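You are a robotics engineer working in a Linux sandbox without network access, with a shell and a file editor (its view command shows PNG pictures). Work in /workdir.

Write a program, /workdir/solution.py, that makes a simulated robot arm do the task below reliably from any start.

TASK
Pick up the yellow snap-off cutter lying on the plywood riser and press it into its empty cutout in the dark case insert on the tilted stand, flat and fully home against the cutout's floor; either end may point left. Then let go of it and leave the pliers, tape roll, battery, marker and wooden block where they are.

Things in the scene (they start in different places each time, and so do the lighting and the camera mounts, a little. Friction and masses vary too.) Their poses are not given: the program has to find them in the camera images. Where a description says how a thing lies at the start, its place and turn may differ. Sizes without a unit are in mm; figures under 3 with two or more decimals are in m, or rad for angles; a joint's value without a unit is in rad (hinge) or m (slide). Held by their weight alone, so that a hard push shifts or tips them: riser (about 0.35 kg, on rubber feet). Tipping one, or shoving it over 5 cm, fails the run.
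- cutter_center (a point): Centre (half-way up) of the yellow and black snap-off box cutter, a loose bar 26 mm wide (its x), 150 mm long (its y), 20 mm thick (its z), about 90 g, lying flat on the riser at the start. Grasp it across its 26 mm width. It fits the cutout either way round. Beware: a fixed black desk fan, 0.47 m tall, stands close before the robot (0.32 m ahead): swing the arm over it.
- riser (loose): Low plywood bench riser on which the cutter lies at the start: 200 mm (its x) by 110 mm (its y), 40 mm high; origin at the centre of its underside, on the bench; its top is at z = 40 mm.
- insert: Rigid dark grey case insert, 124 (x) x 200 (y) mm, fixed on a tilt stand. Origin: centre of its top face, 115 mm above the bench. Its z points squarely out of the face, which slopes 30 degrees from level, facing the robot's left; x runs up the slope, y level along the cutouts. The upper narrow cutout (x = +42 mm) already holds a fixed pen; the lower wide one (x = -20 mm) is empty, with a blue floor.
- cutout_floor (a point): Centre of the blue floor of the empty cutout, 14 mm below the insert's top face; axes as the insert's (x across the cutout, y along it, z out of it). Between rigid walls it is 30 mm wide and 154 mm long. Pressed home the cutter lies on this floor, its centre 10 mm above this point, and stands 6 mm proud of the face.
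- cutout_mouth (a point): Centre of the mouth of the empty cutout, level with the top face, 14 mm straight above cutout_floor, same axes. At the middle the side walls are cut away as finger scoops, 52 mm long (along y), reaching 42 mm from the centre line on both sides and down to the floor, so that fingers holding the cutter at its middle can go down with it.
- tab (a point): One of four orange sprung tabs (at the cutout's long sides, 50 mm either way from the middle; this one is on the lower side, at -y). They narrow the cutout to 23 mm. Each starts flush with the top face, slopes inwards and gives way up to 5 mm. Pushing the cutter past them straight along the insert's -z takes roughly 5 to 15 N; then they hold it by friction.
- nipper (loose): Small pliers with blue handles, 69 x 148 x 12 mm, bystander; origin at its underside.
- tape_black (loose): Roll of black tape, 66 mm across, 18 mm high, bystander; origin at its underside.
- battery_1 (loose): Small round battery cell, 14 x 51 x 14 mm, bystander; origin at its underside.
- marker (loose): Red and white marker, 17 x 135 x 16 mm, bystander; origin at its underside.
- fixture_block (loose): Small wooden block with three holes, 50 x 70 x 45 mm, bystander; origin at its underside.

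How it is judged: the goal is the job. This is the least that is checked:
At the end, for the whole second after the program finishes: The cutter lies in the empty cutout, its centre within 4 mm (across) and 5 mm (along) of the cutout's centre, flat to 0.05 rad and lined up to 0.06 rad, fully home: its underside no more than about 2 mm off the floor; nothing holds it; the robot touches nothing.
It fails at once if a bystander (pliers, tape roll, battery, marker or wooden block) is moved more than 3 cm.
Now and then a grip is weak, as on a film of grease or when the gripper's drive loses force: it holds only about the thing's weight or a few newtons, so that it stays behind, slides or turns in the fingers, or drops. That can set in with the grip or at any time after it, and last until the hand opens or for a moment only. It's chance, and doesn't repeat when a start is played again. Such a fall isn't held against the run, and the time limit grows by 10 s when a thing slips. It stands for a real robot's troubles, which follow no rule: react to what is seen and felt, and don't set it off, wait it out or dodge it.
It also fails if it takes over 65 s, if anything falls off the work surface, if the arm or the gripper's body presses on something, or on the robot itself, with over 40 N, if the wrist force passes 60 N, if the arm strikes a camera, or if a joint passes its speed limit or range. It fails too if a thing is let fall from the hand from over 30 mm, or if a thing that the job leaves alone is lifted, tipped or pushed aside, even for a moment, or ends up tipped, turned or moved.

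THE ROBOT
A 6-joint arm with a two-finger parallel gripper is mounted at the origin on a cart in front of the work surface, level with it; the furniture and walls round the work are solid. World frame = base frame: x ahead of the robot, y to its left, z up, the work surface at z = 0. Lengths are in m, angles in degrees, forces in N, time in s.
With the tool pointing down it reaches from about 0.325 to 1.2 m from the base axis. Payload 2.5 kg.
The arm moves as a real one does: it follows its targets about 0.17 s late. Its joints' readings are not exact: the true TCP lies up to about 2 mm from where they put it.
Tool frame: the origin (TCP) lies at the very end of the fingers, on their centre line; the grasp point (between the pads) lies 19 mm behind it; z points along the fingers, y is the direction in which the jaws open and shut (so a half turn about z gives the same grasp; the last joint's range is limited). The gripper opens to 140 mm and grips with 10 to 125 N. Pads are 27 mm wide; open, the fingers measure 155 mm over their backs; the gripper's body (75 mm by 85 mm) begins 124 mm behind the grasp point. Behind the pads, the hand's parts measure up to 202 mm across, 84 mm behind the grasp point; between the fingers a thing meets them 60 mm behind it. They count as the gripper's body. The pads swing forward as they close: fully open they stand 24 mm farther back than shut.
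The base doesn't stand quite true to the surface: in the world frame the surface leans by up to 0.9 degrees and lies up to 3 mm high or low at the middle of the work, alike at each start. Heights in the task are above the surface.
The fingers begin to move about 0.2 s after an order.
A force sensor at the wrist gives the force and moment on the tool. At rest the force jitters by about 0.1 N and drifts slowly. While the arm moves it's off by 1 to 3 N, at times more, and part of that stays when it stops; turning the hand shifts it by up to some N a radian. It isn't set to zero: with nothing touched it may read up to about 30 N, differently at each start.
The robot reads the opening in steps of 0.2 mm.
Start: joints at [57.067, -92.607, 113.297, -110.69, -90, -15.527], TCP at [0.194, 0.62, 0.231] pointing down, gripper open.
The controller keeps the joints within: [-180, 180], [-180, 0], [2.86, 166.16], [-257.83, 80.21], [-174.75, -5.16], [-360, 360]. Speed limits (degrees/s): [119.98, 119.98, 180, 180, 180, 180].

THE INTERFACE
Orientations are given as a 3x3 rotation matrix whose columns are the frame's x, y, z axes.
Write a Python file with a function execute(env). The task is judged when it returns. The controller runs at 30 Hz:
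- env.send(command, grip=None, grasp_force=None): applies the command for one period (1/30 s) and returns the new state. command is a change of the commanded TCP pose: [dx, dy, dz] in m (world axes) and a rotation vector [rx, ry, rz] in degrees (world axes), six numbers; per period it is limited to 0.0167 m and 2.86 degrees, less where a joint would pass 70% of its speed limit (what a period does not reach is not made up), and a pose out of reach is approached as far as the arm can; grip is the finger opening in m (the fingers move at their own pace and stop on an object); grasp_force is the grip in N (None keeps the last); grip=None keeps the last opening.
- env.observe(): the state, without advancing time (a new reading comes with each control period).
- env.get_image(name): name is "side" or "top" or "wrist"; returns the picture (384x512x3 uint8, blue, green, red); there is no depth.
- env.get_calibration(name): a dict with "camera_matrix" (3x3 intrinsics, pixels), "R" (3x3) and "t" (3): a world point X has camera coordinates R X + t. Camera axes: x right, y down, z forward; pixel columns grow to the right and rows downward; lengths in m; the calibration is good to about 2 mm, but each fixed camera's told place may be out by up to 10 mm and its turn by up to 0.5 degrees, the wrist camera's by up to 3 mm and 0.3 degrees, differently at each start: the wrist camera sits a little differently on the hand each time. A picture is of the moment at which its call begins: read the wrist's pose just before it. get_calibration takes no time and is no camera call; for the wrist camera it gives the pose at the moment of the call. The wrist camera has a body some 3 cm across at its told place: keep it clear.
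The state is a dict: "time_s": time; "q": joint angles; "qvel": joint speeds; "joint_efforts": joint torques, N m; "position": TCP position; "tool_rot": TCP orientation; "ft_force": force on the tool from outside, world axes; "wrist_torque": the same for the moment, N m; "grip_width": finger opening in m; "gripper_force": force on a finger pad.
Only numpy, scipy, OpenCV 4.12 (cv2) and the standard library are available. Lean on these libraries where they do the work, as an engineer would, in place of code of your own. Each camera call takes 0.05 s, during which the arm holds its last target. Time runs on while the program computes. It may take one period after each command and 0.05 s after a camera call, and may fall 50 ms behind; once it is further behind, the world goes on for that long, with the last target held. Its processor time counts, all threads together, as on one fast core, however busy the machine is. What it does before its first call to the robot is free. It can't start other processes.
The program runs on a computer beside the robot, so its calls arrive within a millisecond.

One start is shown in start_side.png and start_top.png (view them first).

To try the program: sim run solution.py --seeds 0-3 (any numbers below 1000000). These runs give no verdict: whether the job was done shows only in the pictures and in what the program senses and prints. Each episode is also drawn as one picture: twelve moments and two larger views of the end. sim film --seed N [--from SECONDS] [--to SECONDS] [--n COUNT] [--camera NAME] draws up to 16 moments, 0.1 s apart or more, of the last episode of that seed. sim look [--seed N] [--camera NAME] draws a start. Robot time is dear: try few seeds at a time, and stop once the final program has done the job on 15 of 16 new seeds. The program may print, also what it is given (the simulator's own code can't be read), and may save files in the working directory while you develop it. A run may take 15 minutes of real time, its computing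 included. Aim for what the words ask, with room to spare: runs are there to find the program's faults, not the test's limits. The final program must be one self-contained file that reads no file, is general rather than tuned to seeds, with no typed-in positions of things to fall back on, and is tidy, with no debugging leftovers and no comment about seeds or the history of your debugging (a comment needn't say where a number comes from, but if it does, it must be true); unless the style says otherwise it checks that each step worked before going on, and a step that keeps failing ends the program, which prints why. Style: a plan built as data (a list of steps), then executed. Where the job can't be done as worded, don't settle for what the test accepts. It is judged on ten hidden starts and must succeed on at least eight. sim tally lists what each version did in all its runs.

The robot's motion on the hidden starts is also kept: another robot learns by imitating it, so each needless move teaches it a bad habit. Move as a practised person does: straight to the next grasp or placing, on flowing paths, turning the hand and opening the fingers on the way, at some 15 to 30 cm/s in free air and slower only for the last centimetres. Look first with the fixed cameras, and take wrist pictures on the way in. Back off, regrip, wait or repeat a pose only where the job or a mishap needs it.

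View /workdir/start_side.png

View /workdir/start_top.png

```bash
cd /workdir; ls -la; sim --help; sim run --help; sim look --help; sim film --help; nproc; python3 -c "import cv2,scipy,numpy;print(cv2.__version__,scipy.__version__,numpy.__version__)"
```

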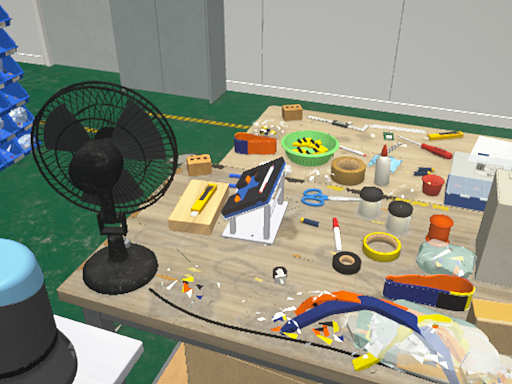

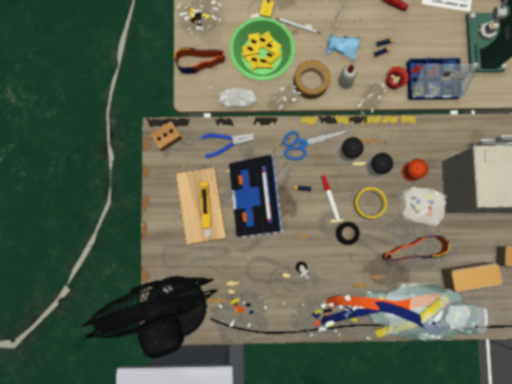

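```text
total 572
drwxr-xr-x  3 agent agent   4096 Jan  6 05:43 .
drwxr-xr-x 23 root  root    4096 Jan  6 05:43 ..
drwxr-xr-x  2 agent agent   4096 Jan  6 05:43 pics
-rw-r--r--  1 agent agent 328283 Jan  1  1970 start_side.png
-rw-r--r--  1 agent agent 241153 Jan  1  1970 start_top.png
usage: sim [-h] {run,look,film,tally} ...

positional arguments:
  {run,look,film,tally}

options:
  -h, --help            show this help message and exit
usage: sim run [-h] [--seeds SEEDS] [--film] program

positional arguments:
  program

options:
  -h, --help     show this help message and exit
  --seeds SEEDS
  --film
usage: sim look [-h] [--seed SEED] [--camera CAMERA]

options:
  -h, --help       show this help message and exit
  --seed SEED
  --camera CAMERA
usage: sim film [-h] [--seed SEED] [--from START] [--to STOP] [--n N]
                [--camera CAMERA]

options:
  -h, --help       show this help message and exit
  --seed SEED
  --from START
  --to STOP
  --n N
  --camera CAMERA
4
4.12.0 1.16.1 2.3.5
```

```bash
cd /workdir; mkdir -p d; cat > cap.py <<'E'
import numpy as np, cv2, pickle, time, os
def execute(env):
    s=env.observe(); out={'s':s}
    for n in ('top','side','wrist'):
        out[n]=(env.get_image(n),env.get_calibration(n))
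    k=len([f for f in os.listdir('/workdir/d') if f.startswith('start')])
    pickle.dump(out,open(f'/workdir/d/start{k}.pkl','wb'))
    if k==0:
        np.set_printoptions(precision=4,suppress=True)
        print(s)
        for n in ('top','side','wrist'):
            c=out[n][1];print(n,c,-np.array(c['R']).T@c['t'])
E
time sim run cap.py --seeds 0-7; ls d pics
```

```text
seed 0: ran (1.45 s)
  peaks (forces smoothed over 0.04 s; joint_speed as a share of its limit): {'wrist_N': 0.02, 'joint_speed': 0.0}
seed 1: ran (1.45 s)
  peaks (forces smoothed over 0.04 s; joint_speed as a share of its limit): {'wrist_N': 0.02, 'joint_speed': 0.0}
seed 2: ran (1.45 s)
  peaks (forces smoothed over 0.04 s; joint_speed as a share of its limit): {'wrist_N': 0.02, 'joint_speed': 0.0}
  printed:
    {'time_s': 0.0, 'q': array([  57.0688,  -92.6064,  113.2979, -110.6894,  -90.0014,  -15.5253]), 'qvel': array([-0.0242, -0.0322,  0.0528,  0.018 ,  0.0639, -0.0867]), 'joint_efforts': array([  0.1703, -41.2069, -44.471 ,  -4.251 ,  -0.0287,  -0.0153]), 'position': array([0.1944, 0.6202, 0.2312]), 'tool_rot': array([[ 0.2991,  0.9542,  0.    ],
           [ 0.9542, -0.2991, -0.    ],
           [-0.    ,  0.    , -1.    ]]), 'ft_force': array([ -0.2907,  -2.7787, -10.879 ]), 'wrist_torque': array([ 0.0882,  0.1516, -0.0399]), 'gripper_force': 0.0, 'grip_width': 0.13991900000000002}
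    top {'camera_matrix': array([[493.9144,   0.    , 257.8938],
           [  0.    , 493.9144, 196.756 ],
           [  0.    ,   0.    ,   1.    ]]), 'R': array([[-0.03  , -0.9993, -0.0217],
           [-0.9949,  0.0319, -0.0955],
           [ 0.0961,  0.0188, -0.9952]]), 't': array([-0.2049,  0.6234,  1.3817])} [ 0.4813 -0.2506  1.4301]
    side {'camera_matrix': array([[517.5307,   0.    , 254.1282],
           [  0.    , 517.5307, 194.9794],
           [  0.    ,   0.    ,   1.    ]]), 'R': array([[ 0.3307, -0.9431, -0.0349],
           [-0.4858, -0.1384, -0.8631],
           [ 0.8091,  0.3023, -0.5039]]), 't': array([-0.4032,  0.3733,  0.9396])} [-0.4456 -0.6127  0.7816]
    wrist {'camera_matrix': array([[413.6195,   0.    , 257.4636],
           [  0.    , 413.6195, 194.7156],
           [  0.    ,   0.    ,   1.    ]]), 'R': array([[ 0.954 , -0.2999,  0.0003],
           [-0.2933, -0.9328,  0.2095],
           [-0.0626, -0.1999, -0.9778]]), 't': array([-0.0025,  0.6087,  0.5954])} [0.2182 0.686  0.4547]
seed 3: ran (1.45 s)
  peaks (forces smoothed over 0.04 s; joint_speed as a share of its limit): {'wrist_N': 0.02, 'joint_speed': 0.0}
seed 4: ran (1.45 s)
  peaks (forces smoothed over 0.04 s; joint_speed as a share of its limit): {'wrist_N': 0.02, 'joint_speed': 0.0}
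seed 5: ran (1.45 s)
  peaks (forces smoothed over 0.04 s; joint_speed as a share of its limit): {'wrist_N': 0.02, 'joint_speed': 0.0}
seed 6: ran (1.45 s)
  peaks (forces smoothed over 0.04 s; joint_speed as a share of its limit): {'wrist_N': 0.02, 'joint_speed': 0.0}
seed 7: ran (1.45 s)
  peaks (forces smoothed over 0.04 s; joint_speed as a share of its limit): {'wrist_N': 0.02, 'joint_speed': 0.0}
8 run
d:
start0.pkl
start1.pkl
start2.pkl
start3.pkl
start4.pkl
start5.pkl
start6.pkl
start7.pkl

pics:

real	0m11.683s
user	0m0.027s
sys	0m0.012s
```

```bash
cd /workdir; cat > m.py <<'E'
import pickle,cv2,numpy as np
D=[pickle.load(open(f'd/start{k}.pkl','rb')) for k in range(8)]
for n in ('top','side','wrist'):
    ims=[d[n][0] for d in D]
    cv2.imwrite(f'm_{n}.png',np.vstack([np.hstack(ims[i:i+3]) if i<6 else np.hstack(ims[6:]+[ims[0]*0]) for i in (0,3,6)]))
for d in D:
    for n in ('top','side','wrist'):
        c=d[n][1];print(n,np.round(-c['R'].T@c['t'],3),np.round(c['camera_matrix'][[0,0,1],[0,2,2]],1),end='; ')
    print(d['s']['ft_force'].round(1))
c=D[0]['wrist'][1];s=D[0]['s']
print(s['tool_rot'].T@(-c['R'].T@c['t']-s['position']), s['tool_rot'].T@c['R'].T)
E
python3 m.py
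```

View /workdir/m_top.png

View /workdir/m_side.png

View /workdir/m_wrist.png

```text
top [ 0.481 -0.251  1.43 ] [493.9 257.9 196.8]; side [-0.446 -0.613  0.782] [517.5 254.1 195. ]; wrist [0.218 0.686 0.455] [413.6 257.5 194.7]; [ -0.3  -2.8 -10.9]
top [ 0.492 -0.241  1.397] [493.9 257.9 196.8]; side [-0.452 -0.61   0.786] [517.5 254.1 195. ]; wrist [0.218 0.686 0.455] [413.6 257.5 194.7]; [ 1.2 -7.2 -3.3]
top [ 0.497 -0.232  1.405] [493.9 257.9 196.8]; side [-0.469 -0.614  0.762] [517.5 254.1 195. ]; wrist [0.218 0.686 0.455] [413.6 257.5 194.7]; [  3.9   7.6 -12.7]
top [ 0.496 -0.251  1.424] [493.9 257.9 196.8]; side [-0.47  -0.613  0.779] [517.5 254.1 195. ]; wrist [0.218 0.686 0.455] [413.6 257.5 194.7]; [ 3.6 -0.   0.3]
top [ 0.469 -0.244  1.424] [493.9 257.9 196.8]; side [-0.442 -0.62   0.773] [517.5 254.1 195. ]; wrist [0.218 0.686 0.455] [413.6 257.5 194.7]; [ 1.8 -8.9 -1.7]
top [ 0.475 -0.261  1.424] [493.9 257.9 196.8]; side [-0.469 -0.617  0.791] [517.5 254.1 195. ]; wrist [0.218 0.686 0.455] [413.6 257.5 194.7]; [-4.  10.1  1.1]
top [ 0.494 -0.242  1.392] [493.9 257.9 196.8]; side [-0.462 -0.61   0.787] [517.5 254.1 195. ]; wrist [0.218 0.686 0.455] [413.6 257.5 194.7]; [-8.8 -0.7 -2.7]
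top [ 0.491 -0.232  1.394] [493.9 257.9 196.8]; side [-0.469 -0.631  0.758] [517.5 254.1 195. ]; wrist [0.218 0.686 0.455] [413.6 257.5 194.7]; [ 2.1 -7.1  0.8]
[ 0.06985055  0.00297305 -0.22350605] [[-7.96074652e-04 -9.77826966e-01 -2.09412969e-01]
 [ 9.99999653e-01 -8.29897020e-04  7.36406590e-05]
 [-2.45799021e-04 -2.09412838e-01  9.77827287e-01]]
```

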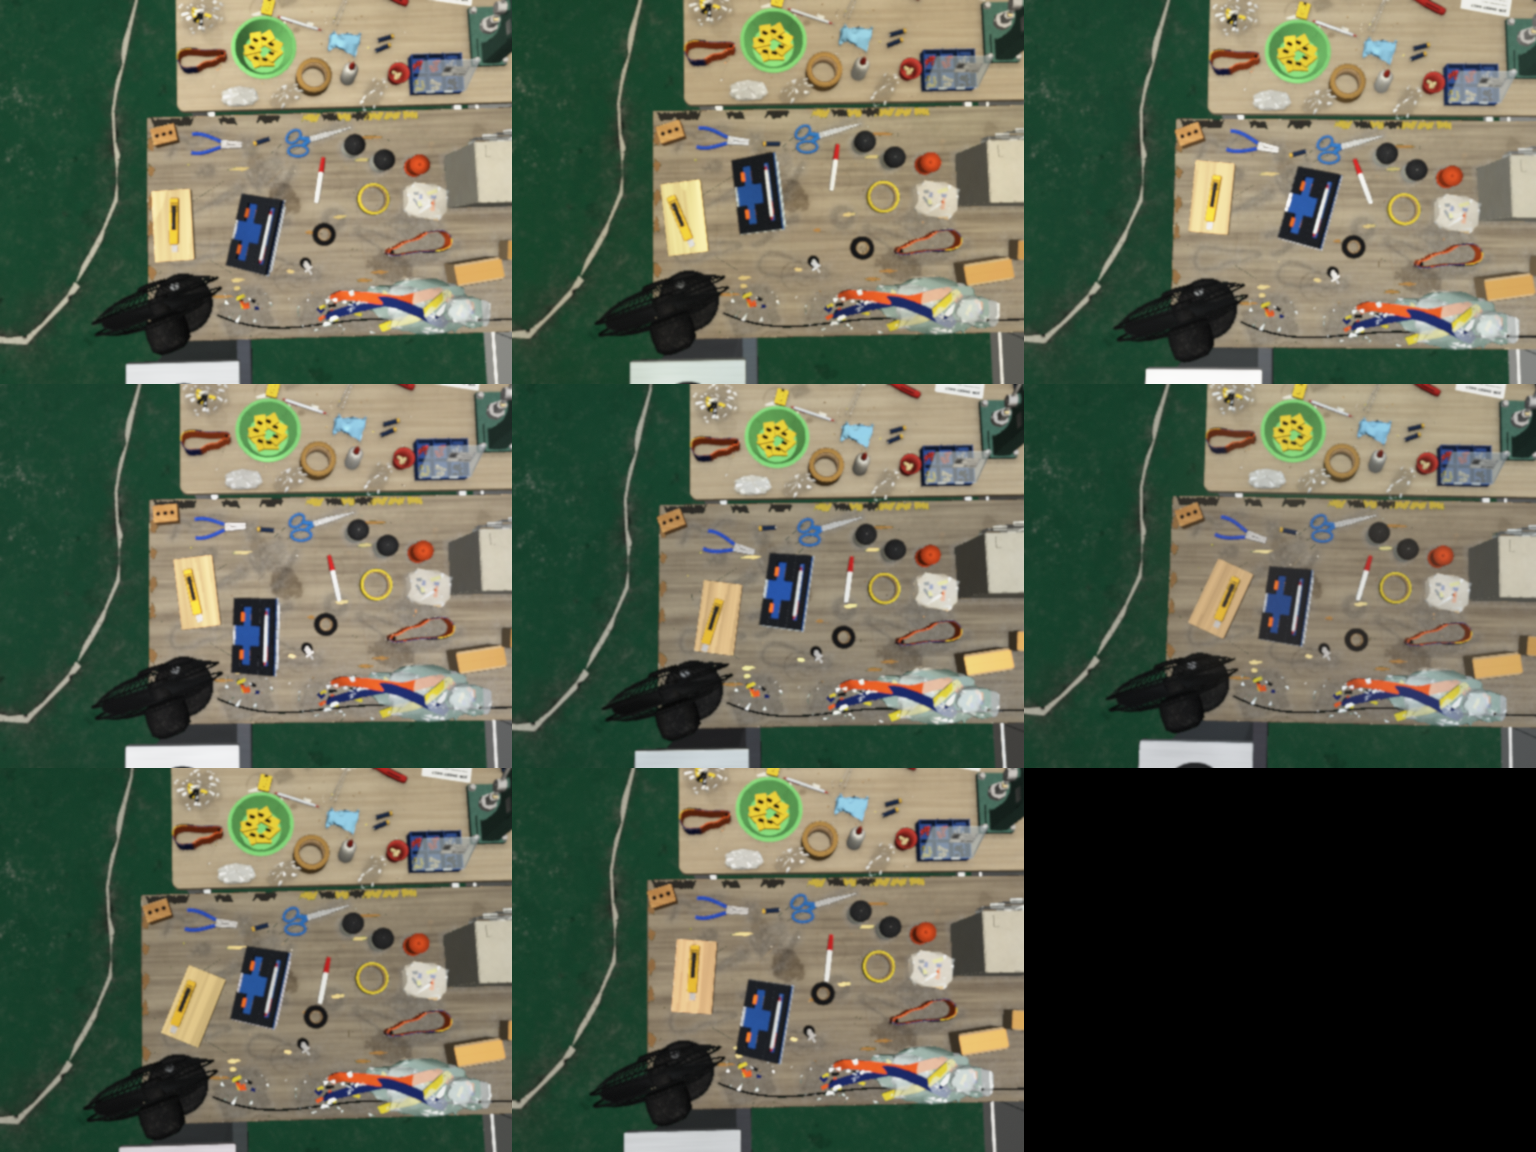

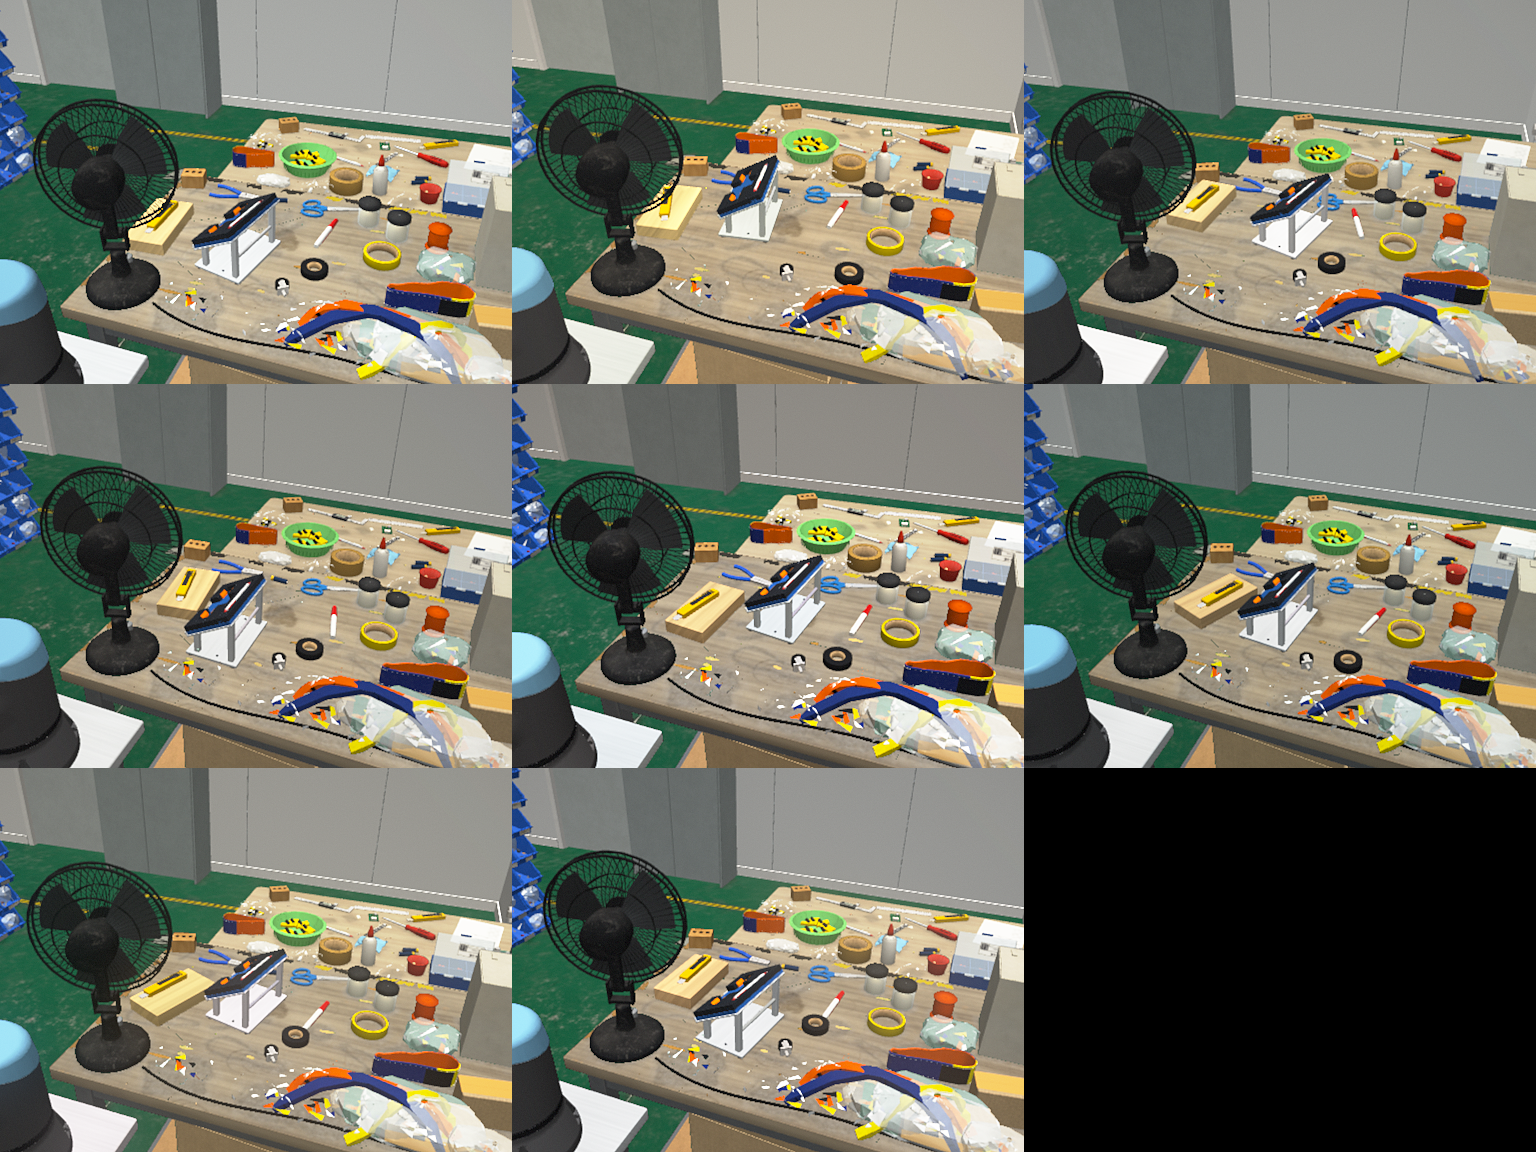

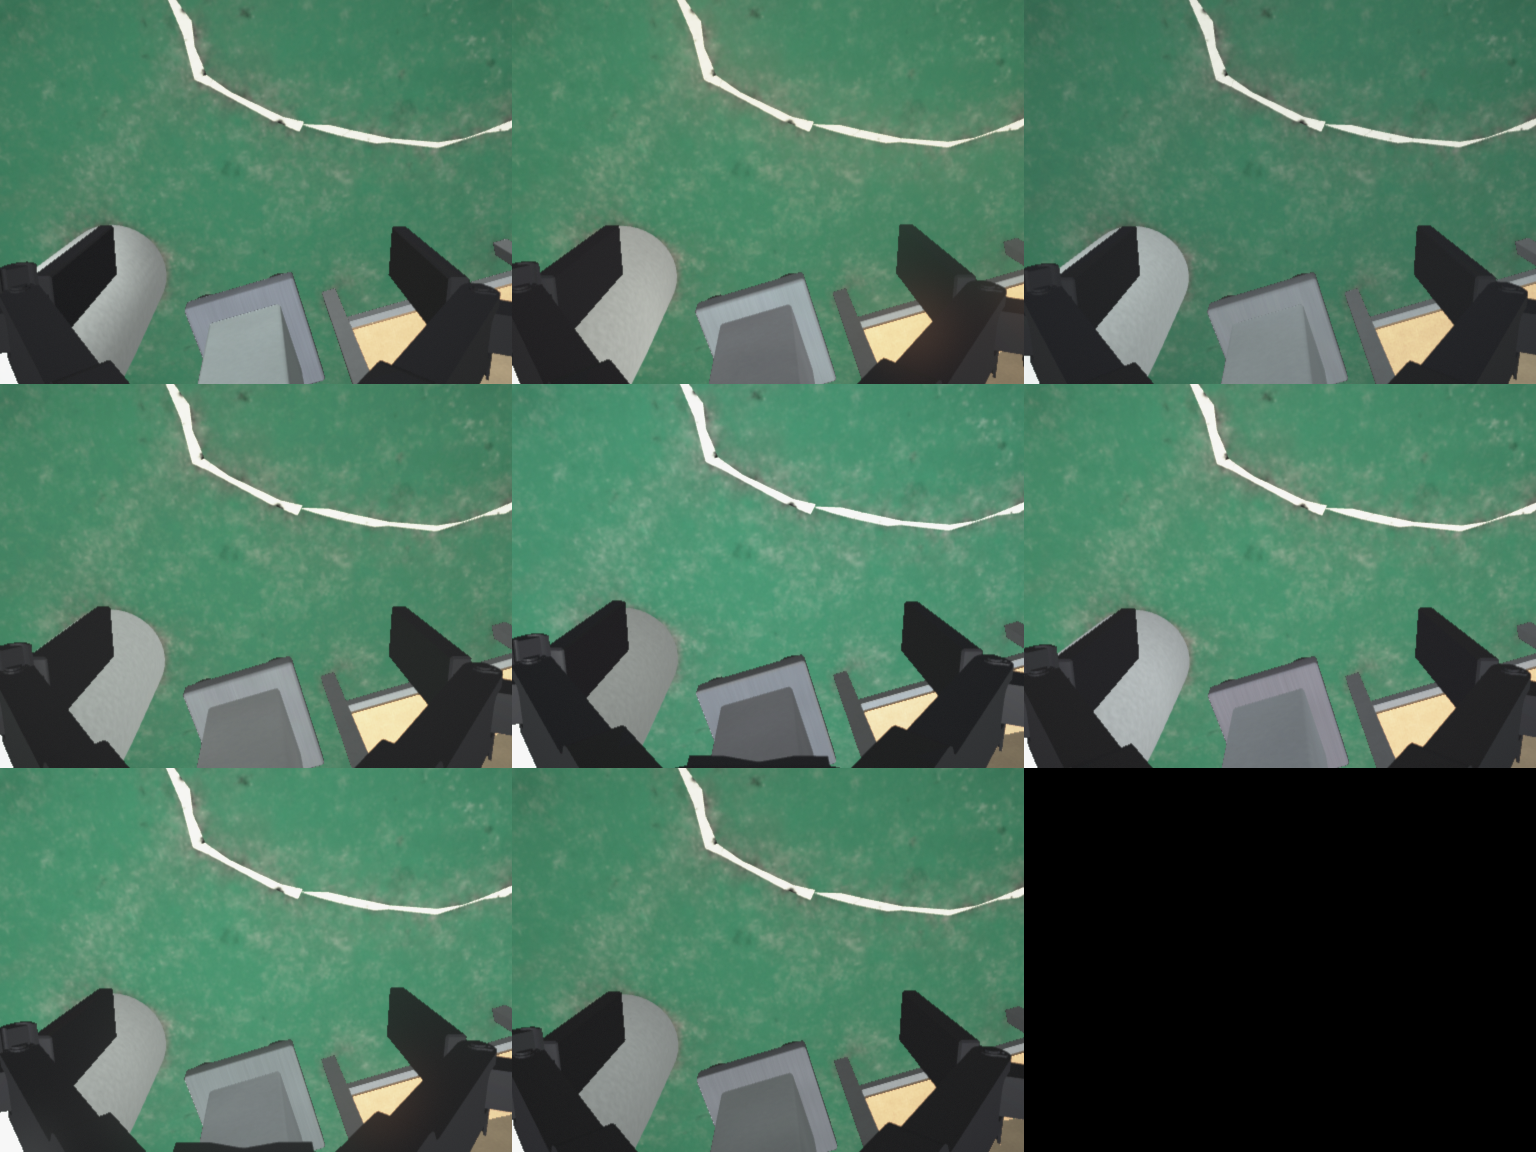

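```bash
cd /workdir; cat > m2.py <<'E'
import pickle,cv2,numpy as np
D=[pickle.load(open(f'd/start{k}.pkl','rb')) for k in range(8)]
ims=[cv2.resize(d['top'][0][130:290,130:310],None,fx=2.2,fy=2.2,interpolation=cv2.INTER_CUBIC) for d in D]
cv2.imwrite('m_a.png',np.vstack([np.hstack(ims[:4]),np.hstack(ims[4:])]))
d=D[0]
a=cv2.resize(d['top'][0][250:370,70:250],None,fx=4,fy=4,interpolation=cv2.INTER_CUBIC)
b=cv2.resize(d['side'][0][80:320,20:200],None,fx=4,fy=4,interpolation=cv2.INTER_CUBIC)
cv2.imwrite('m_b.png',np.hstack([np.vstack([a,a*0]),b]))
def ray(c,u,v,z):
    C=-c['R'].T@c['t']; r=c['R'].T@np.linalg.inv(c['camera_matrix'])@[u,v,1]; return C+r*(z-C[2])/r[2]
c=d['top'][1]
for p in [(92,323,.32),(221,288,.32),(150,278,.47),(165,353,.32),(175,222,.06),(248,232,.1),(147,118,0),(160,338,0)]: print(p,ray(c,*p).round(3))
c=d['side'][1]
for p in [(106,99,.47),(122,285,.01),(35,160,.32),(178,170,.32),(97,187,.32)]: print(p,ray(c,*p).round(3))
E
python3 m2.py
```

View /workdir/m_a.png

View /workdir/m_b.png

```text
(92, 323, 0.32) [0.319 0.147 0.32 ]
(221, 288, 0.32) [ 0.387 -0.142  0.32 ]
(150, 278, 0.47) [ 0.423 -0.019  0.47 ]
(165, 353, 0.32) [ 0.25  -0.015  0.32 ]
(175, 222, 0.06) [0.55  0.008 0.06 ]
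(248, 232, 0.1) [ 0.515 -0.196  0.1  ]
(147, 118, 0) [0.865 0.099 0.   ]
(160, 338, 0) [0.225 0.067 0.   ]
(106, 99, 0.47) [ 0.305 -0.055  0.47 ]
(122, 285, 0.01) [0.32  0.008 0.01 ]
(35, 160, 0.32) [0.307 0.149 0.32 ]
(178, 170, 0.32) [ 0.346 -0.161  0.32 ]
(97, 187, 0.32) [ 0.243 -0.045  0.32 ]
```

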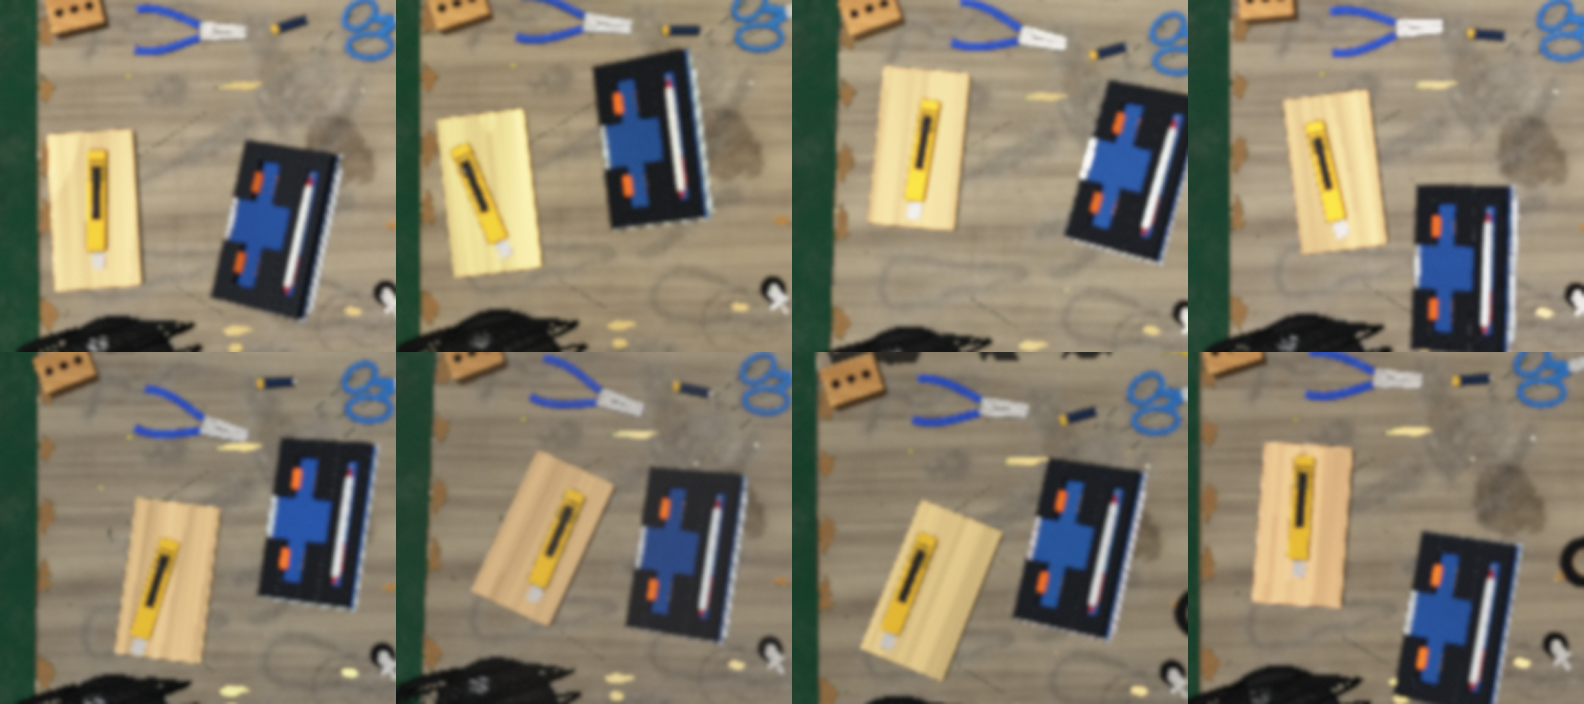

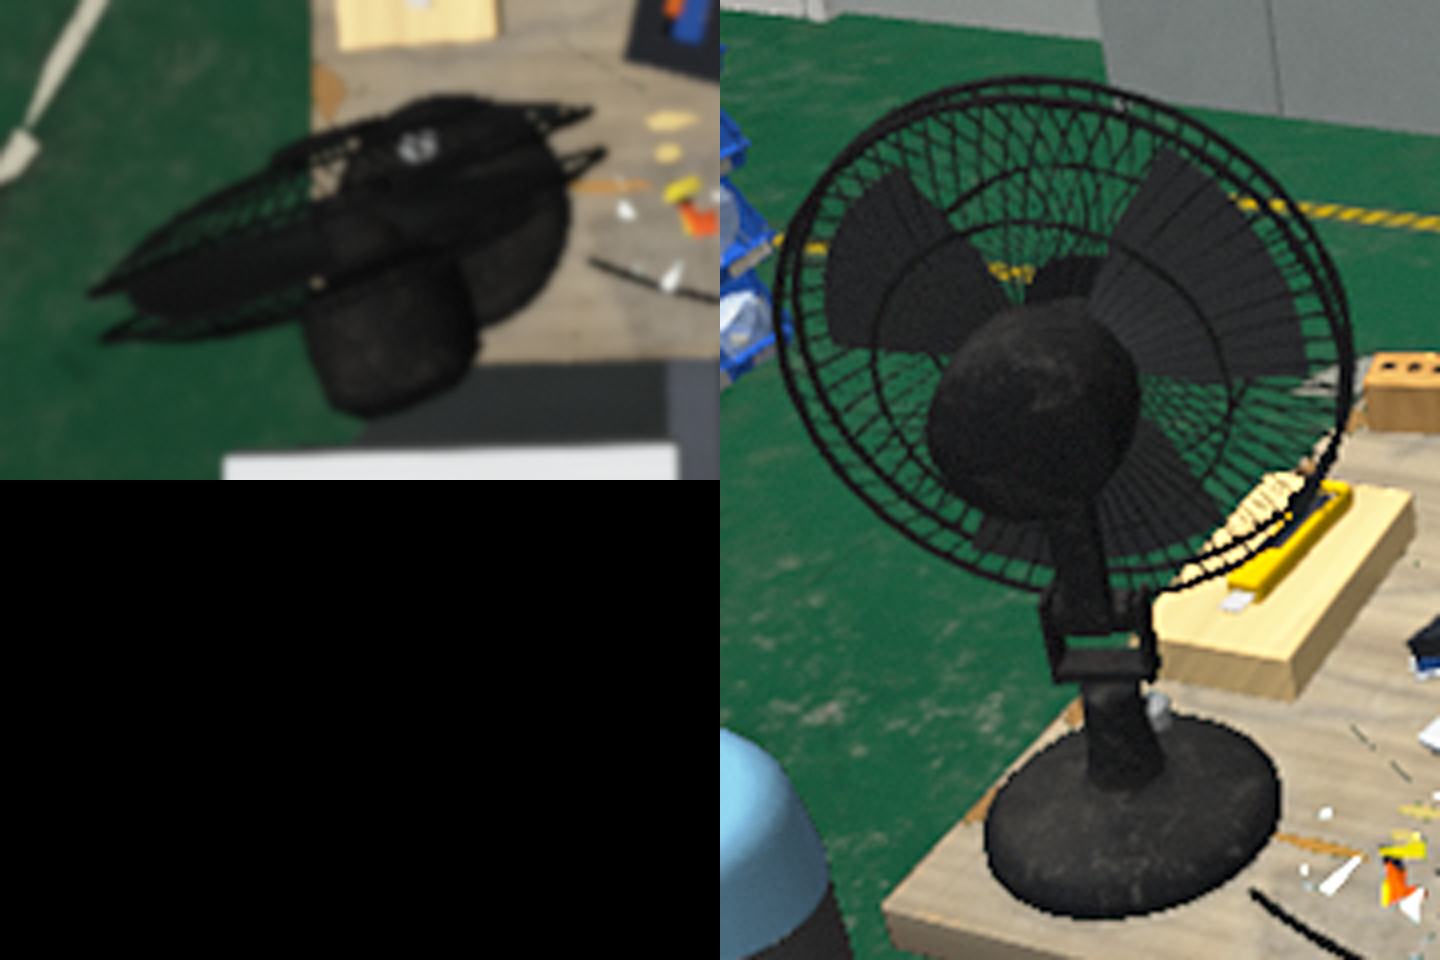

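```bash
cd /workdir; cat > kin.py <<'E'
import numpy as np
from scipy.spatial.transform import Rotation as Ro
from scipy.optimize import least_squares
def T(p=(0,0,0),ax=None,a=0):
    M=np.eye(4);M[:3,3]=p
    if ax is not None:M[:3,:3]=Ro.from_rotvec(np.array(ax,float)*a).as_matrix()
    return M
Y=(0,1,0);Z=(0,0,1)
def frames(q,L=0.3597):
    q=np.radians(q)
    s=T((0,0,.181),Z,q[0]);u=s@T((0,.176,0),Y,np.pi/2+q[1]);f=u@T((0,-.137,.613),Y,q[2])
    w1=f@T((0,0,.571),Y,np.pi/2+q[3]);w2=w1@T((0,.135,0),Z,q[4]);w3=w2@T((0,0,.12),Y,q[5])
    t=w3@T((0,L,0),(1,0,0),-np.pi/2)@T((0,0,0),Z,ZOFF)
    return s,u,f,w1,w2,w3,t
ZOFF=0
Q0=np.array([57.067,-92.607,113.297,-110.69,-90,-15.527])
R0=np.array([[.2991,.9542,0],[.9542,-.2991,0],[0,0,-1]])
ZOFF=Ro.from_matrix(frames(Q0)[-1][:3,:3].T@R0).as_rotvec()[2]
def ik(p,R,q0=(-15,-92,113,-110,-90,-15)):
    def f(q):
        t=frames(q)[-1];return np.r_[t[:3,3]-p,.3*Ro.from_matrix(t[:3,:3].T@R).as_rotvec()]
    return least_squares(f,q0).x
def caps(q):
    s,u,f,w1,w2,w3,t=frames(q)
    P=lambda M,p:(M@np.r_[p,1])[:3]
    return {'upper':(P(u,(0,0,0)),P(u,(0,0,.6)),.06),'fore':(P(f,(0,0,0)),P(f,(0,0,.57)),.045),'w1':(P(w1,(0,-.03,0)),P(w1,(0,.13,0)),.048),
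     'w2':(P(w2,(0,0,-.03)),P(w2,(0,0,.13)),.048),'w3':(P(w3,(0,-.01,0)),P(w3,(0,.2,0)),.05)}
FC=np.array([.345,0,.315]);FN=np.array([np.cos(.22),np.sin(.22),0])
def clear(q):
    o={}
    for k,(a,b,r) in caps(q).items():
        X=a+(b-a)*np.linspace(0,1,40)[:,None]-FC
        h=X@FN;rr=np.linalg.norm(X-h[:,None]*FN,axis=1)
        o[k]=round(float(np.hypot(np.maximum(abs(h)-.04,0),np.maximum(rr-.155,0)).min()-r),3)
    return o
if __name__=='__main__':
    print(frames(Q0)[-1].round(4),ZOFF)
    Rd=np.diag([1.,-1,-1])
    for name,p,roll,yaws in [('g',(.52,0.0,.044),0,(0,)),('g',(.52,-.05,.044),0,(-25,25)),('g',(.56,0,.044),0,(0,)),('g',(.62,0,.044),0,(0,)),('i',(.5,-.18,.097),-30,(-15,0,15)),('i',(.56,-.18,.097),-30,(0,)),('i',(.62,-.18,.097),-30,(0,))]:
      for yaw in yaws:
        for lean in (0,10,20,25,30):
            R=Ro.from_euler('ZXY',[yaw,roll,lean],degrees=True).as_matrix()@Rd
            q=ik(np.array(p),R);print(name,p,yaw,lean,q.round(0),clear(q))
E
python3 kin.py
cat > m3.py <<'E'
import pickle,cv2,numpy as np
from kin import FC,FN
D=[pickle.load(open(f'd/start{k}.pkl','rb')) for k in range(8)]
rows=[]
for d in D[:2]:
  r=[]
  for n in ('top','side'):
    im,c=d[n];im=cv2.resize(im,None,fx=2,fy=2)
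    for h in (-.04,0,.04):
        a=np.linspace(0,6.3,90)[:,None];X=FC+h*FN+.155*(np.cos(a)*np.cross(FN,[0,0,1])+np.sin(a)*[0,0,1])
        u=(X@c['R'].T+c['t'])@c['camera_matrix'].T;u=u[:,:2]/u[:,2:]*2+.5
        cv2.polylines(im,[u.astype(np.int32)],False,(0,0,255),1)
    r.append(im[168:,:600])
  rows.append(np.hstack(r))
cv2.imwrite('m_a.png',np.vstack(rows))
E
python3 m3.py
```

View /workdir/m_a.png

```text
[[ 0.2991  0.9542 -0.      0.1944]
 [ 0.9542 -0.2991  0.      0.6202]
 [ 0.     -0.     -1.      0.2319]
 [ 0.      0.      0.      1.    ]] -1.5708324868371593
g (0.52, 0.0, 0.044) 0 0 [ -20.  -95.  137. -133.  -90.  -20.] {'upper': 0.163, 'fore': -0.045, 'w1': -0.048, 'w2': -0.044, 'w3': 0.081}
g (0.52, 0.0, 0.044) 0 10 [ -17.  -89.  130. -122.  -93.  -17.] {'upper': 0.159, 'fore': -0.042, 'w1': -0.033, 'w2': 0.016, 'w3': 0.108}
g (0.52, 0.0, 0.044) 0 20 [ -16.  -83.  124. -111.  -95.  -15.] {'upper': 0.147, 'fore': 0.0, 'w1': 0.033, 'w2': 0.078, 'w3': 0.134}
g (0.52, 0.0, 0.044) 0 25 [ -15.  -80.  120. -106.  -96.  -14.] {'upper': 0.137, 'fore': 0.018, 'w1': 0.066, 'w2': 0.11, 'w3': 0.147}
g (0.52, 0.0, 0.044) 0 30 [ -14.  -77.  117. -101.  -97.  -13.] {'upper': 0.126, 'fore': 0.034, 'w1': 0.098, 'w2': 0.142, 'w3': 0.159}
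g (0.52, -0.05, 0.044) -25 0 [ -25.  -94.  137. -133.  -90.    0.] {'upper': 0.146, 'fore': -0.045, 'w1': -0.048, 'w2': -0.047, 'w3': 0.07}
g (0.52, -0.05, 0.044) -25 10 [ -25.  -89.  130. -121.  -90.    0.] {'upper': 0.137, 'fore': -0.009, 'w1': -0.028, 'w2': 0.004, 'w3': 0.092}
g (0.52, -0.05, 0.044) -25 20 [ -25.  -84.  124. -110.  -90.    0.] {'upper': 0.122, 'fore': 0.027, 'w1': 0.034, 'w2': 0.058, 'w3': 0.114}
g (0.52, -0.05, 0.044) -25 25 [ -25.  -81.  121. -105.  -90.    0.] {'upper': 0.111, 'fore': 0.043, 'w1': 0.065, 'w2': 0.085, 'w3': 0.125}
g (0.52, -0.05, 0.044) -25 30 [ -25.  -78.  118. -100.  -90.    0.] {'upper': 0.099, 'fore': 0.058, 'w1': 0.095, 'w2': 0.112, 'w3': 0.136}
g (0.52, -0.05, 0.044) 25 0 [ -25.  -94.  137. -133.  -90.  -50.] {'upper': 0.146, 'fore': -0.045, 'w1': -0.048, 'w2': -0.047, 'w3': 0.07}
g (0.52, -0.05, 0.044) 25 10 [ -20.  -89.  131. -125.  -97.  -44.] {'upper': 0.152, 'fore': -0.04, 'w1': -0.04, 'w2': 0.007, 'w3': 0.097}
g (0.52, -0.05, 0.044) 25 20 [ -16.  -84.  125. -116. -103.  -39.] {'upper': 0.149, 'fore': -0.013, 'w1': 0.017, 'w2': 0.065, 'w3': 0.123}
g (0.52, -0.05, 0.044) 25 25 [ -14.  -81.  123. -111. -105.  -36.] {'upper': 0.144, 'fore': 0.002, 'w1': 0.048, 'w2': 0.094, 'w3': 0.136}
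g (0.52, -0.05, 0.044) 25 30 [ -13.  -78.  120. -107. -108.  -34.] {'upper': 0.136, 'fore': 0.017, 'w1': 0.08, 'w2': 0.124, 'w3': 0.148}
g (0.56, 0, 0.044) 0 0 [ -18.  -90.  134. -133.  -90.  -18.] {'upper': 0.16, 'fore': -0.045, 'w1': -0.048, 'w2': -0.007, 'w3': 0.12}
g (0.56, 0, 0.044) 0 10 [ -16.  -86.  126. -121.  -93.  -16.] {'upper': 0.152, 'fore': -0.018, 'w1': 0.006, 'w2': 0.053, 'w3': 0.147}
g (0.56, 0, 0.044) 0 20 [ -15.  -80.  119. -110.  -95.  -14.] {'upper': 0.136, 'fore': 0.024, 'w1': 0.074, 'w2': 0.116, 'w3': 0.173}
g (0.56, 0, 0.044) 0 25 [ -14.  -77.  116. -105.  -96.  -13.] {'upper': 0.125, 'fore': 0.041, 'w1': 0.107, 'w2': 0.148, 'w3': 0.186}
g (0.56, 0, 0.044) 0 30 [-14. -74. 113. -99. -97. -12.] {'upper': 0.113, 'fore': 0.056, 'w1': 0.14, 'w2': 0.18, 'w3': 0.198}
g (0.62, 0, 0.044) 0 0 [ -16.  -85.  128. -133.  -90.  -16.] {'upper': 0.15, 'fore': -0.029, 'w1': -0.002, 'w2': 0.049, 'w3': 0.178}
g (0.62, 0, 0.044) 0 10 [ -15.  -80.  120. -120.  -93.  -15.] {'upper': 0.137, 'fore': 0.019, 'w1': 0.068, 'w2': 0.11, 'w3': 0.205}
g (0.62, 0, 0.044) 0 20 [ -14.  -75.  113. -108.  -95.  -13.] {'upper': 0.117, 'fore': 0.057, 'w1': 0.136, 'w2': 0.173, 'w3': 0.232}
g (0.62, 0, 0.044) 0 25 [ -13.  -72.  109. -103.  -95.  -12.] {'upper': 0.105, 'fore': 0.072, 'w1': 0.169, 'w2': 0.206, 'w3': 0.244}
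g (0.62, 0, 0.044) 0 30 [-13. -69. 106. -97. -96. -11.] {'upper': 0.091, 'fore': 0.085, 'w1': 0.202, 'w2': 0.238, 'w3': 0.256}
i (0.5, -0.18, 0.097) -15 0 [ -19.  -92.  135. -136. -120.   -5.] {'upper': 0.159, 'fore': -0.045, 'w1': -0.048, 'w2': -0.02, 'w3': 0.059}
i (0.5, -0.18, 0.097) -15 10 [ -19.  -87.  128. -121. -120.    1.] {'upper': 0.149, 'fore': -0.019, 'w1': -0.008, 'w2': 0.035, 'w3': 0.084}
i (0.5, -0.18, 0.097) -15 20 [ -19.  -82.  121. -108. -120.    7.] {'upper': 0.132, 'fore': 0.027, 'w1': 0.058, 'w2': 0.092, 'w3': 0.109}
i (0.5, -0.18, 0.097) -15 25 [ -20.  -79.  117. -102. -119.    9.] {'upper': 0.12, 'fore': 0.046, 'w1': 0.089, 'w2': 0.12, 'w3': 0.121}
i (0.5, -0.18, 0.097) -15 30 [ -20.  -77.  114.  -96. -118.   11.] {'upper': 0.106, 'fore': 0.063, 'w1': 0.12, 'w2': 0.148, 'w3': 0.133}
i (0.5, -0.18, 0.097) 0 0 [ -20.  -95.  140. -147. -118.  -23.] {'upper': 0.16, 'fore': -0.045, 'w1': -0.048, 'w2': -0.048, 'w3': 0.039}
i (0.5, -0.18, 0.097) 0 10 [ -18.  -90.  133. -132. -121.  -15.] {'upper': 0.159, 'fore': -0.045, 'w1': -0.048, 'w2': -0.005, 'w3': 0.066}
i (0.5, -0.18, 0.097) 0 20 [ -17.  -85.  126. -118. -123.   -8.] {'upper': 0.148, 'fore': -0.015, 'w1': 0.007, 'w2': 0.054, 'w3': 0.093}
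i (0.5, -0.18, 0.097) 0 25 [ -17.  -82.  123. -111. -124.   -4.] {'upper': 0.139, 'fore': 0.006, 'w1': 0.04, 'w2': 0.085, 'w3': 0.106}
i (0.5, -0.18, 0.097) 0 30 [ -17.  -80.  119. -105. -124.   -1.] {'upper': 0.128, 'fore': 0.026, 'w1': 0.073, 'w2': 0.115, 'w3': 0.118}
i (0.5, -0.18, 0.097) 15 0 [ -23.  -98.  145. -157. -113.  -42.] {'upper': 0.155, 'fore': -0.018, 'w1': -0.048, 'w2': -0.048, 'w3': 0.014}
i (0.5, -0.18, 0.097) 15 10 [ -19.  -93.  139. -144. -120.  -34.] {'upper': 0.163, 'fore': -0.045, 'w1': -0.048, 'w2': -0.047, 'w3': 0.046}
i (0.5, -0.18, 0.097) 15 20 [ -16.  -88.  132. -130. -125.  -25.] {'upper': 0.161, 'fore': -0.045, 'w1': -0.044, 'w2': 0.009, 'w3': 0.073}
i (0.5, -0.18, 0.097) 15 25 [ -15.  -86.  129. -123. -127.  -20.] {'upper': 0.156, 'fore': -0.042, 'w1': -0.012, 'w2': 0.038, 'w3': 0.087}
i (0.5, -0.18, 0.097) 15 30 [ -14.  -83.  126. -116. -129.  -15.] {'upper': 0.149, 'fore': -0.02, 'w1': 0.021, 'w2': 0.069, 'w3': 0.099}
i (0.56, -0.18, 0.097) 0 0 [ -18.  -89.  134. -146. -118.  -21.] {'upper': 0.156, 'fore': -0.045, 'w1': -0.048, 'w2': -0.005, 'w3': 0.098}
i (0.56, -0.18, 0.097) 0 10 [ -16.  -85.  127. -130. -121.  -13.] {'upper': 0.149, 'fore': -0.024, 'w1': 0.002, 'w2': 0.051, 'w3': 0.126}
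i (0.56, -0.18, 0.097) 0 20 [ -16.  -80.  120. -116. -123.   -6.] {'upper': 0.134, 'fore': 0.021, 'w1': 0.069, 'w2': 0.111, 'w3': 0.152}
i (0.56, -0.18, 0.097) 0 25 [ -16.  -77.  116. -109. -123.   -3.] {'upper': 0.123, 'fore': 0.041, 'w1': 0.102, 'w2': 0.142, 'w3': 0.165}
i (0.56, -0.18, 0.097) 0 30 [ -15.  -75.  113. -102. -123.    1.] {'upper': 0.11, 'fore': 0.059, 'w1': 0.135, 'w2': 0.173, 'w3': 0.178}
i (0.62, -0.18, 0.097) 0 0 [ -16.  -83.  128. -144. -119.  -19.] {'upper': 0.145, 'fore': -0.035, 'w1': -0.002, 'w2': 0.051, 'w3': 0.158}
i (0.62, -0.18, 0.097) 0 10 [ -15.  -80.  121. -128. -121.  -12.] {'upper': 0.134, 'fore': 0.013, 'w1': 0.064, 'w2': 0.108, 'w3': 0.185}
i (0.62, -0.18, 0.097) 0 20 [ -14.  -75.  113. -113. -123.   -5.] {'upper': 0.115, 'fore': 0.056, 'w1': 0.132, 'w2': 0.169, 'w3': 0.212}
i (0.62, -0.18, 0.097) 0 25 [ -14.  -73.  110. -106. -123.   -1.] {'upper': 0.103, 'fore': 0.073, 'w1': 0.165, 'w2': 0.2, 'w3': 0.225}
i (0.62, -0.18, 0.097) 0 30 [ -14.  -70.  106.  -99. -123.    2.] {'upper': 0.089, 'fore': 0.088, 'w1': 0.198, 'w2': 0.231, 'w3': 0.237}
```

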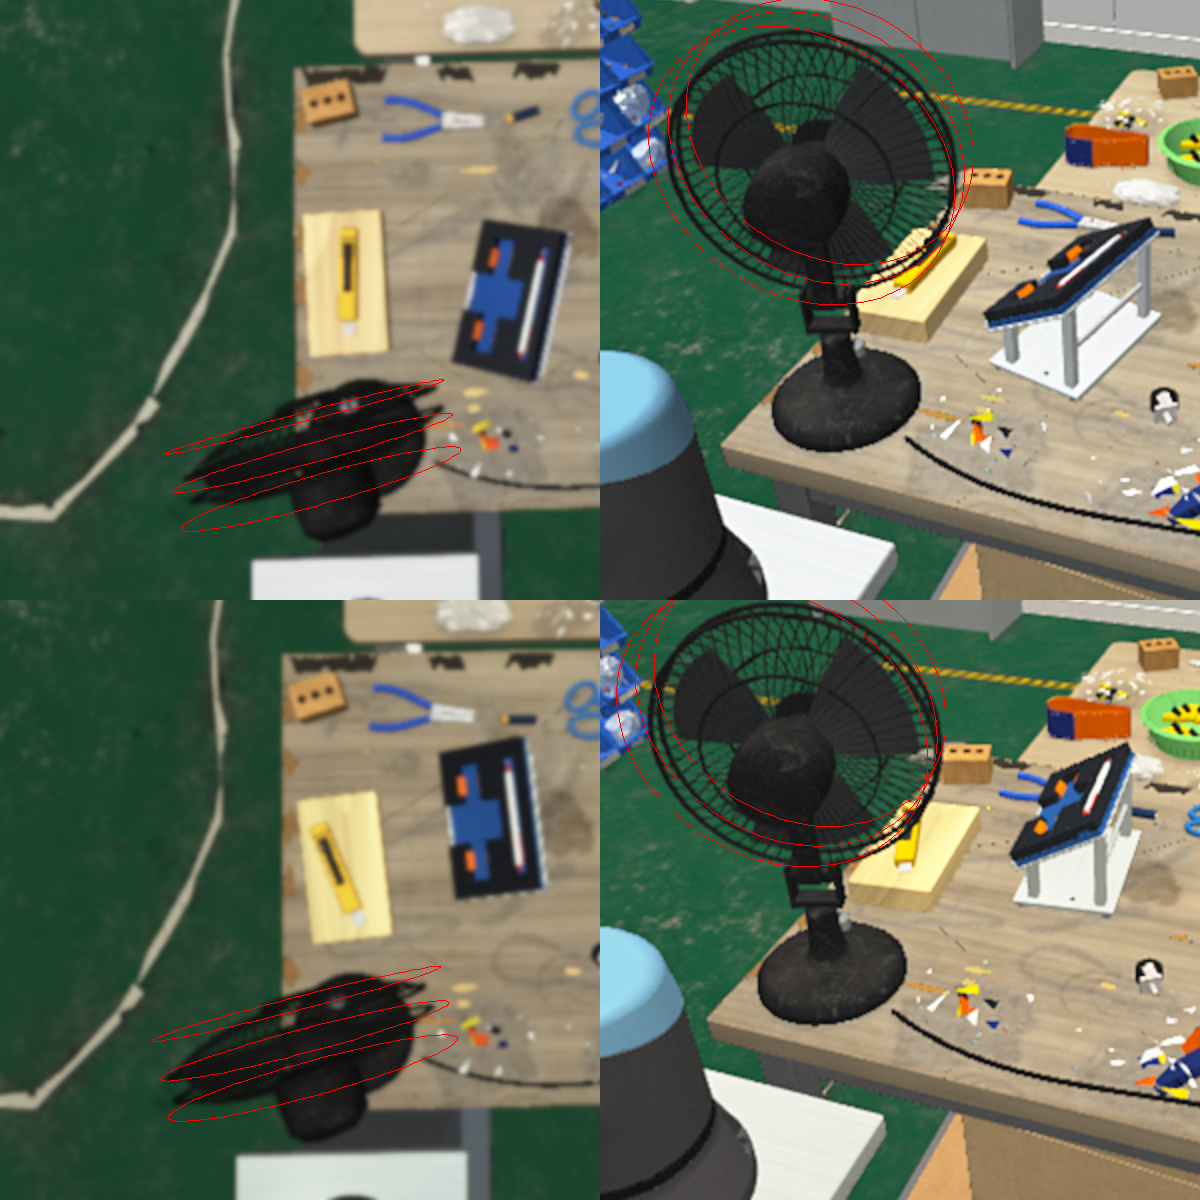

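```bash
cd /workdir; cat > m4.py <<'E'
import pickle,cv2,numpy as np
D=[pickle.load(open(f'd/start{k}.pkl','rb')) for k in range(8)]
rows=[]
for d in D[:8]:
    im=d['top'][0][130:290,130:310];h=cv2.cvtColor(im,cv2.COLOR_BGR2HSV)
    f=im.astype(np.float32);b,g,r=f[...,0],f[...,1],f[...,2]
    yel=np.clip((np.minimum(r,g*1.2)-b)/(r+20),0,1)*255
    blue=np.clip((b-r)/(b+30),0,1)*255
    rows.append(np.vstack([im]+[cv2.cvtColor(x.astype(np.uint8),cv2.COLOR_GRAY2BGR) for x in (yel,(yel>150)*255*((h[...,0]>18)&(h[...,0]<35)&(h[...,2]>110)),blue,(blue>85)*255)]))
cv2.imwrite('m_a.png',np.hstack(rows))
print(cv2.cvtColor(D[0]['top'][0],cv2.COLOR_BGR2HSV)[237,160:185]);print(cv2.cvtColor(D[1]['top'][0],cv2.COLOR_BGR2HSV)[230,160:185])
E
python3 m4.py
```

View /workdir/m_a.png

```text
[[ 22  89 236]
 [ 22  87 237]
 [ 22  85 239]
 [ 23  85 241]
 [ 23  85 241]
 [ 22  85 239]
 [ 22  89 236]
 [ 21  96 232]
 [ 21 114 228]
 [ 22 151 233]
 [ 24 180 241]
 [ 25 188 244]
 [ 25 189 244]
 [ 25 188 244]
 [ 25 188 244]
 [ 24 190 243]
 [ 23 193 236]
 [ 22 190 212]
 [ 20 152 190]
 [ 20 111 214]
 [ 22  92 235]
 [ 23  85 241]
 [ 23  83 243]
 [ 23  81 243]
 [ 23  80 244]]
[[ 26  85 240]
 [ 26  85 241]
 [ 25  86 240]
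 [ 26  87 238]
 [ 25  88 238]
 [ 25  89 237]
 [ 24  99 236]
 [ 23 126 233]
 [ 24 163 234]
 [ 24 185 239]
 [ 25 189 241]
 [ 25 192 241]
 [ 25 191 242]
 [ 25 190 242]
 [ 25 190 241]
 [ 24 190 240]
 [ 23 192 233]
 [ 22 175 218]
 [ 22 136 214]
 [ 23 105 228]
 [ 25  90 237]
 [ 26  85 241]
 [ 25  83 243]
 [ 26  80 244]
 [ 26  79 245]]
```

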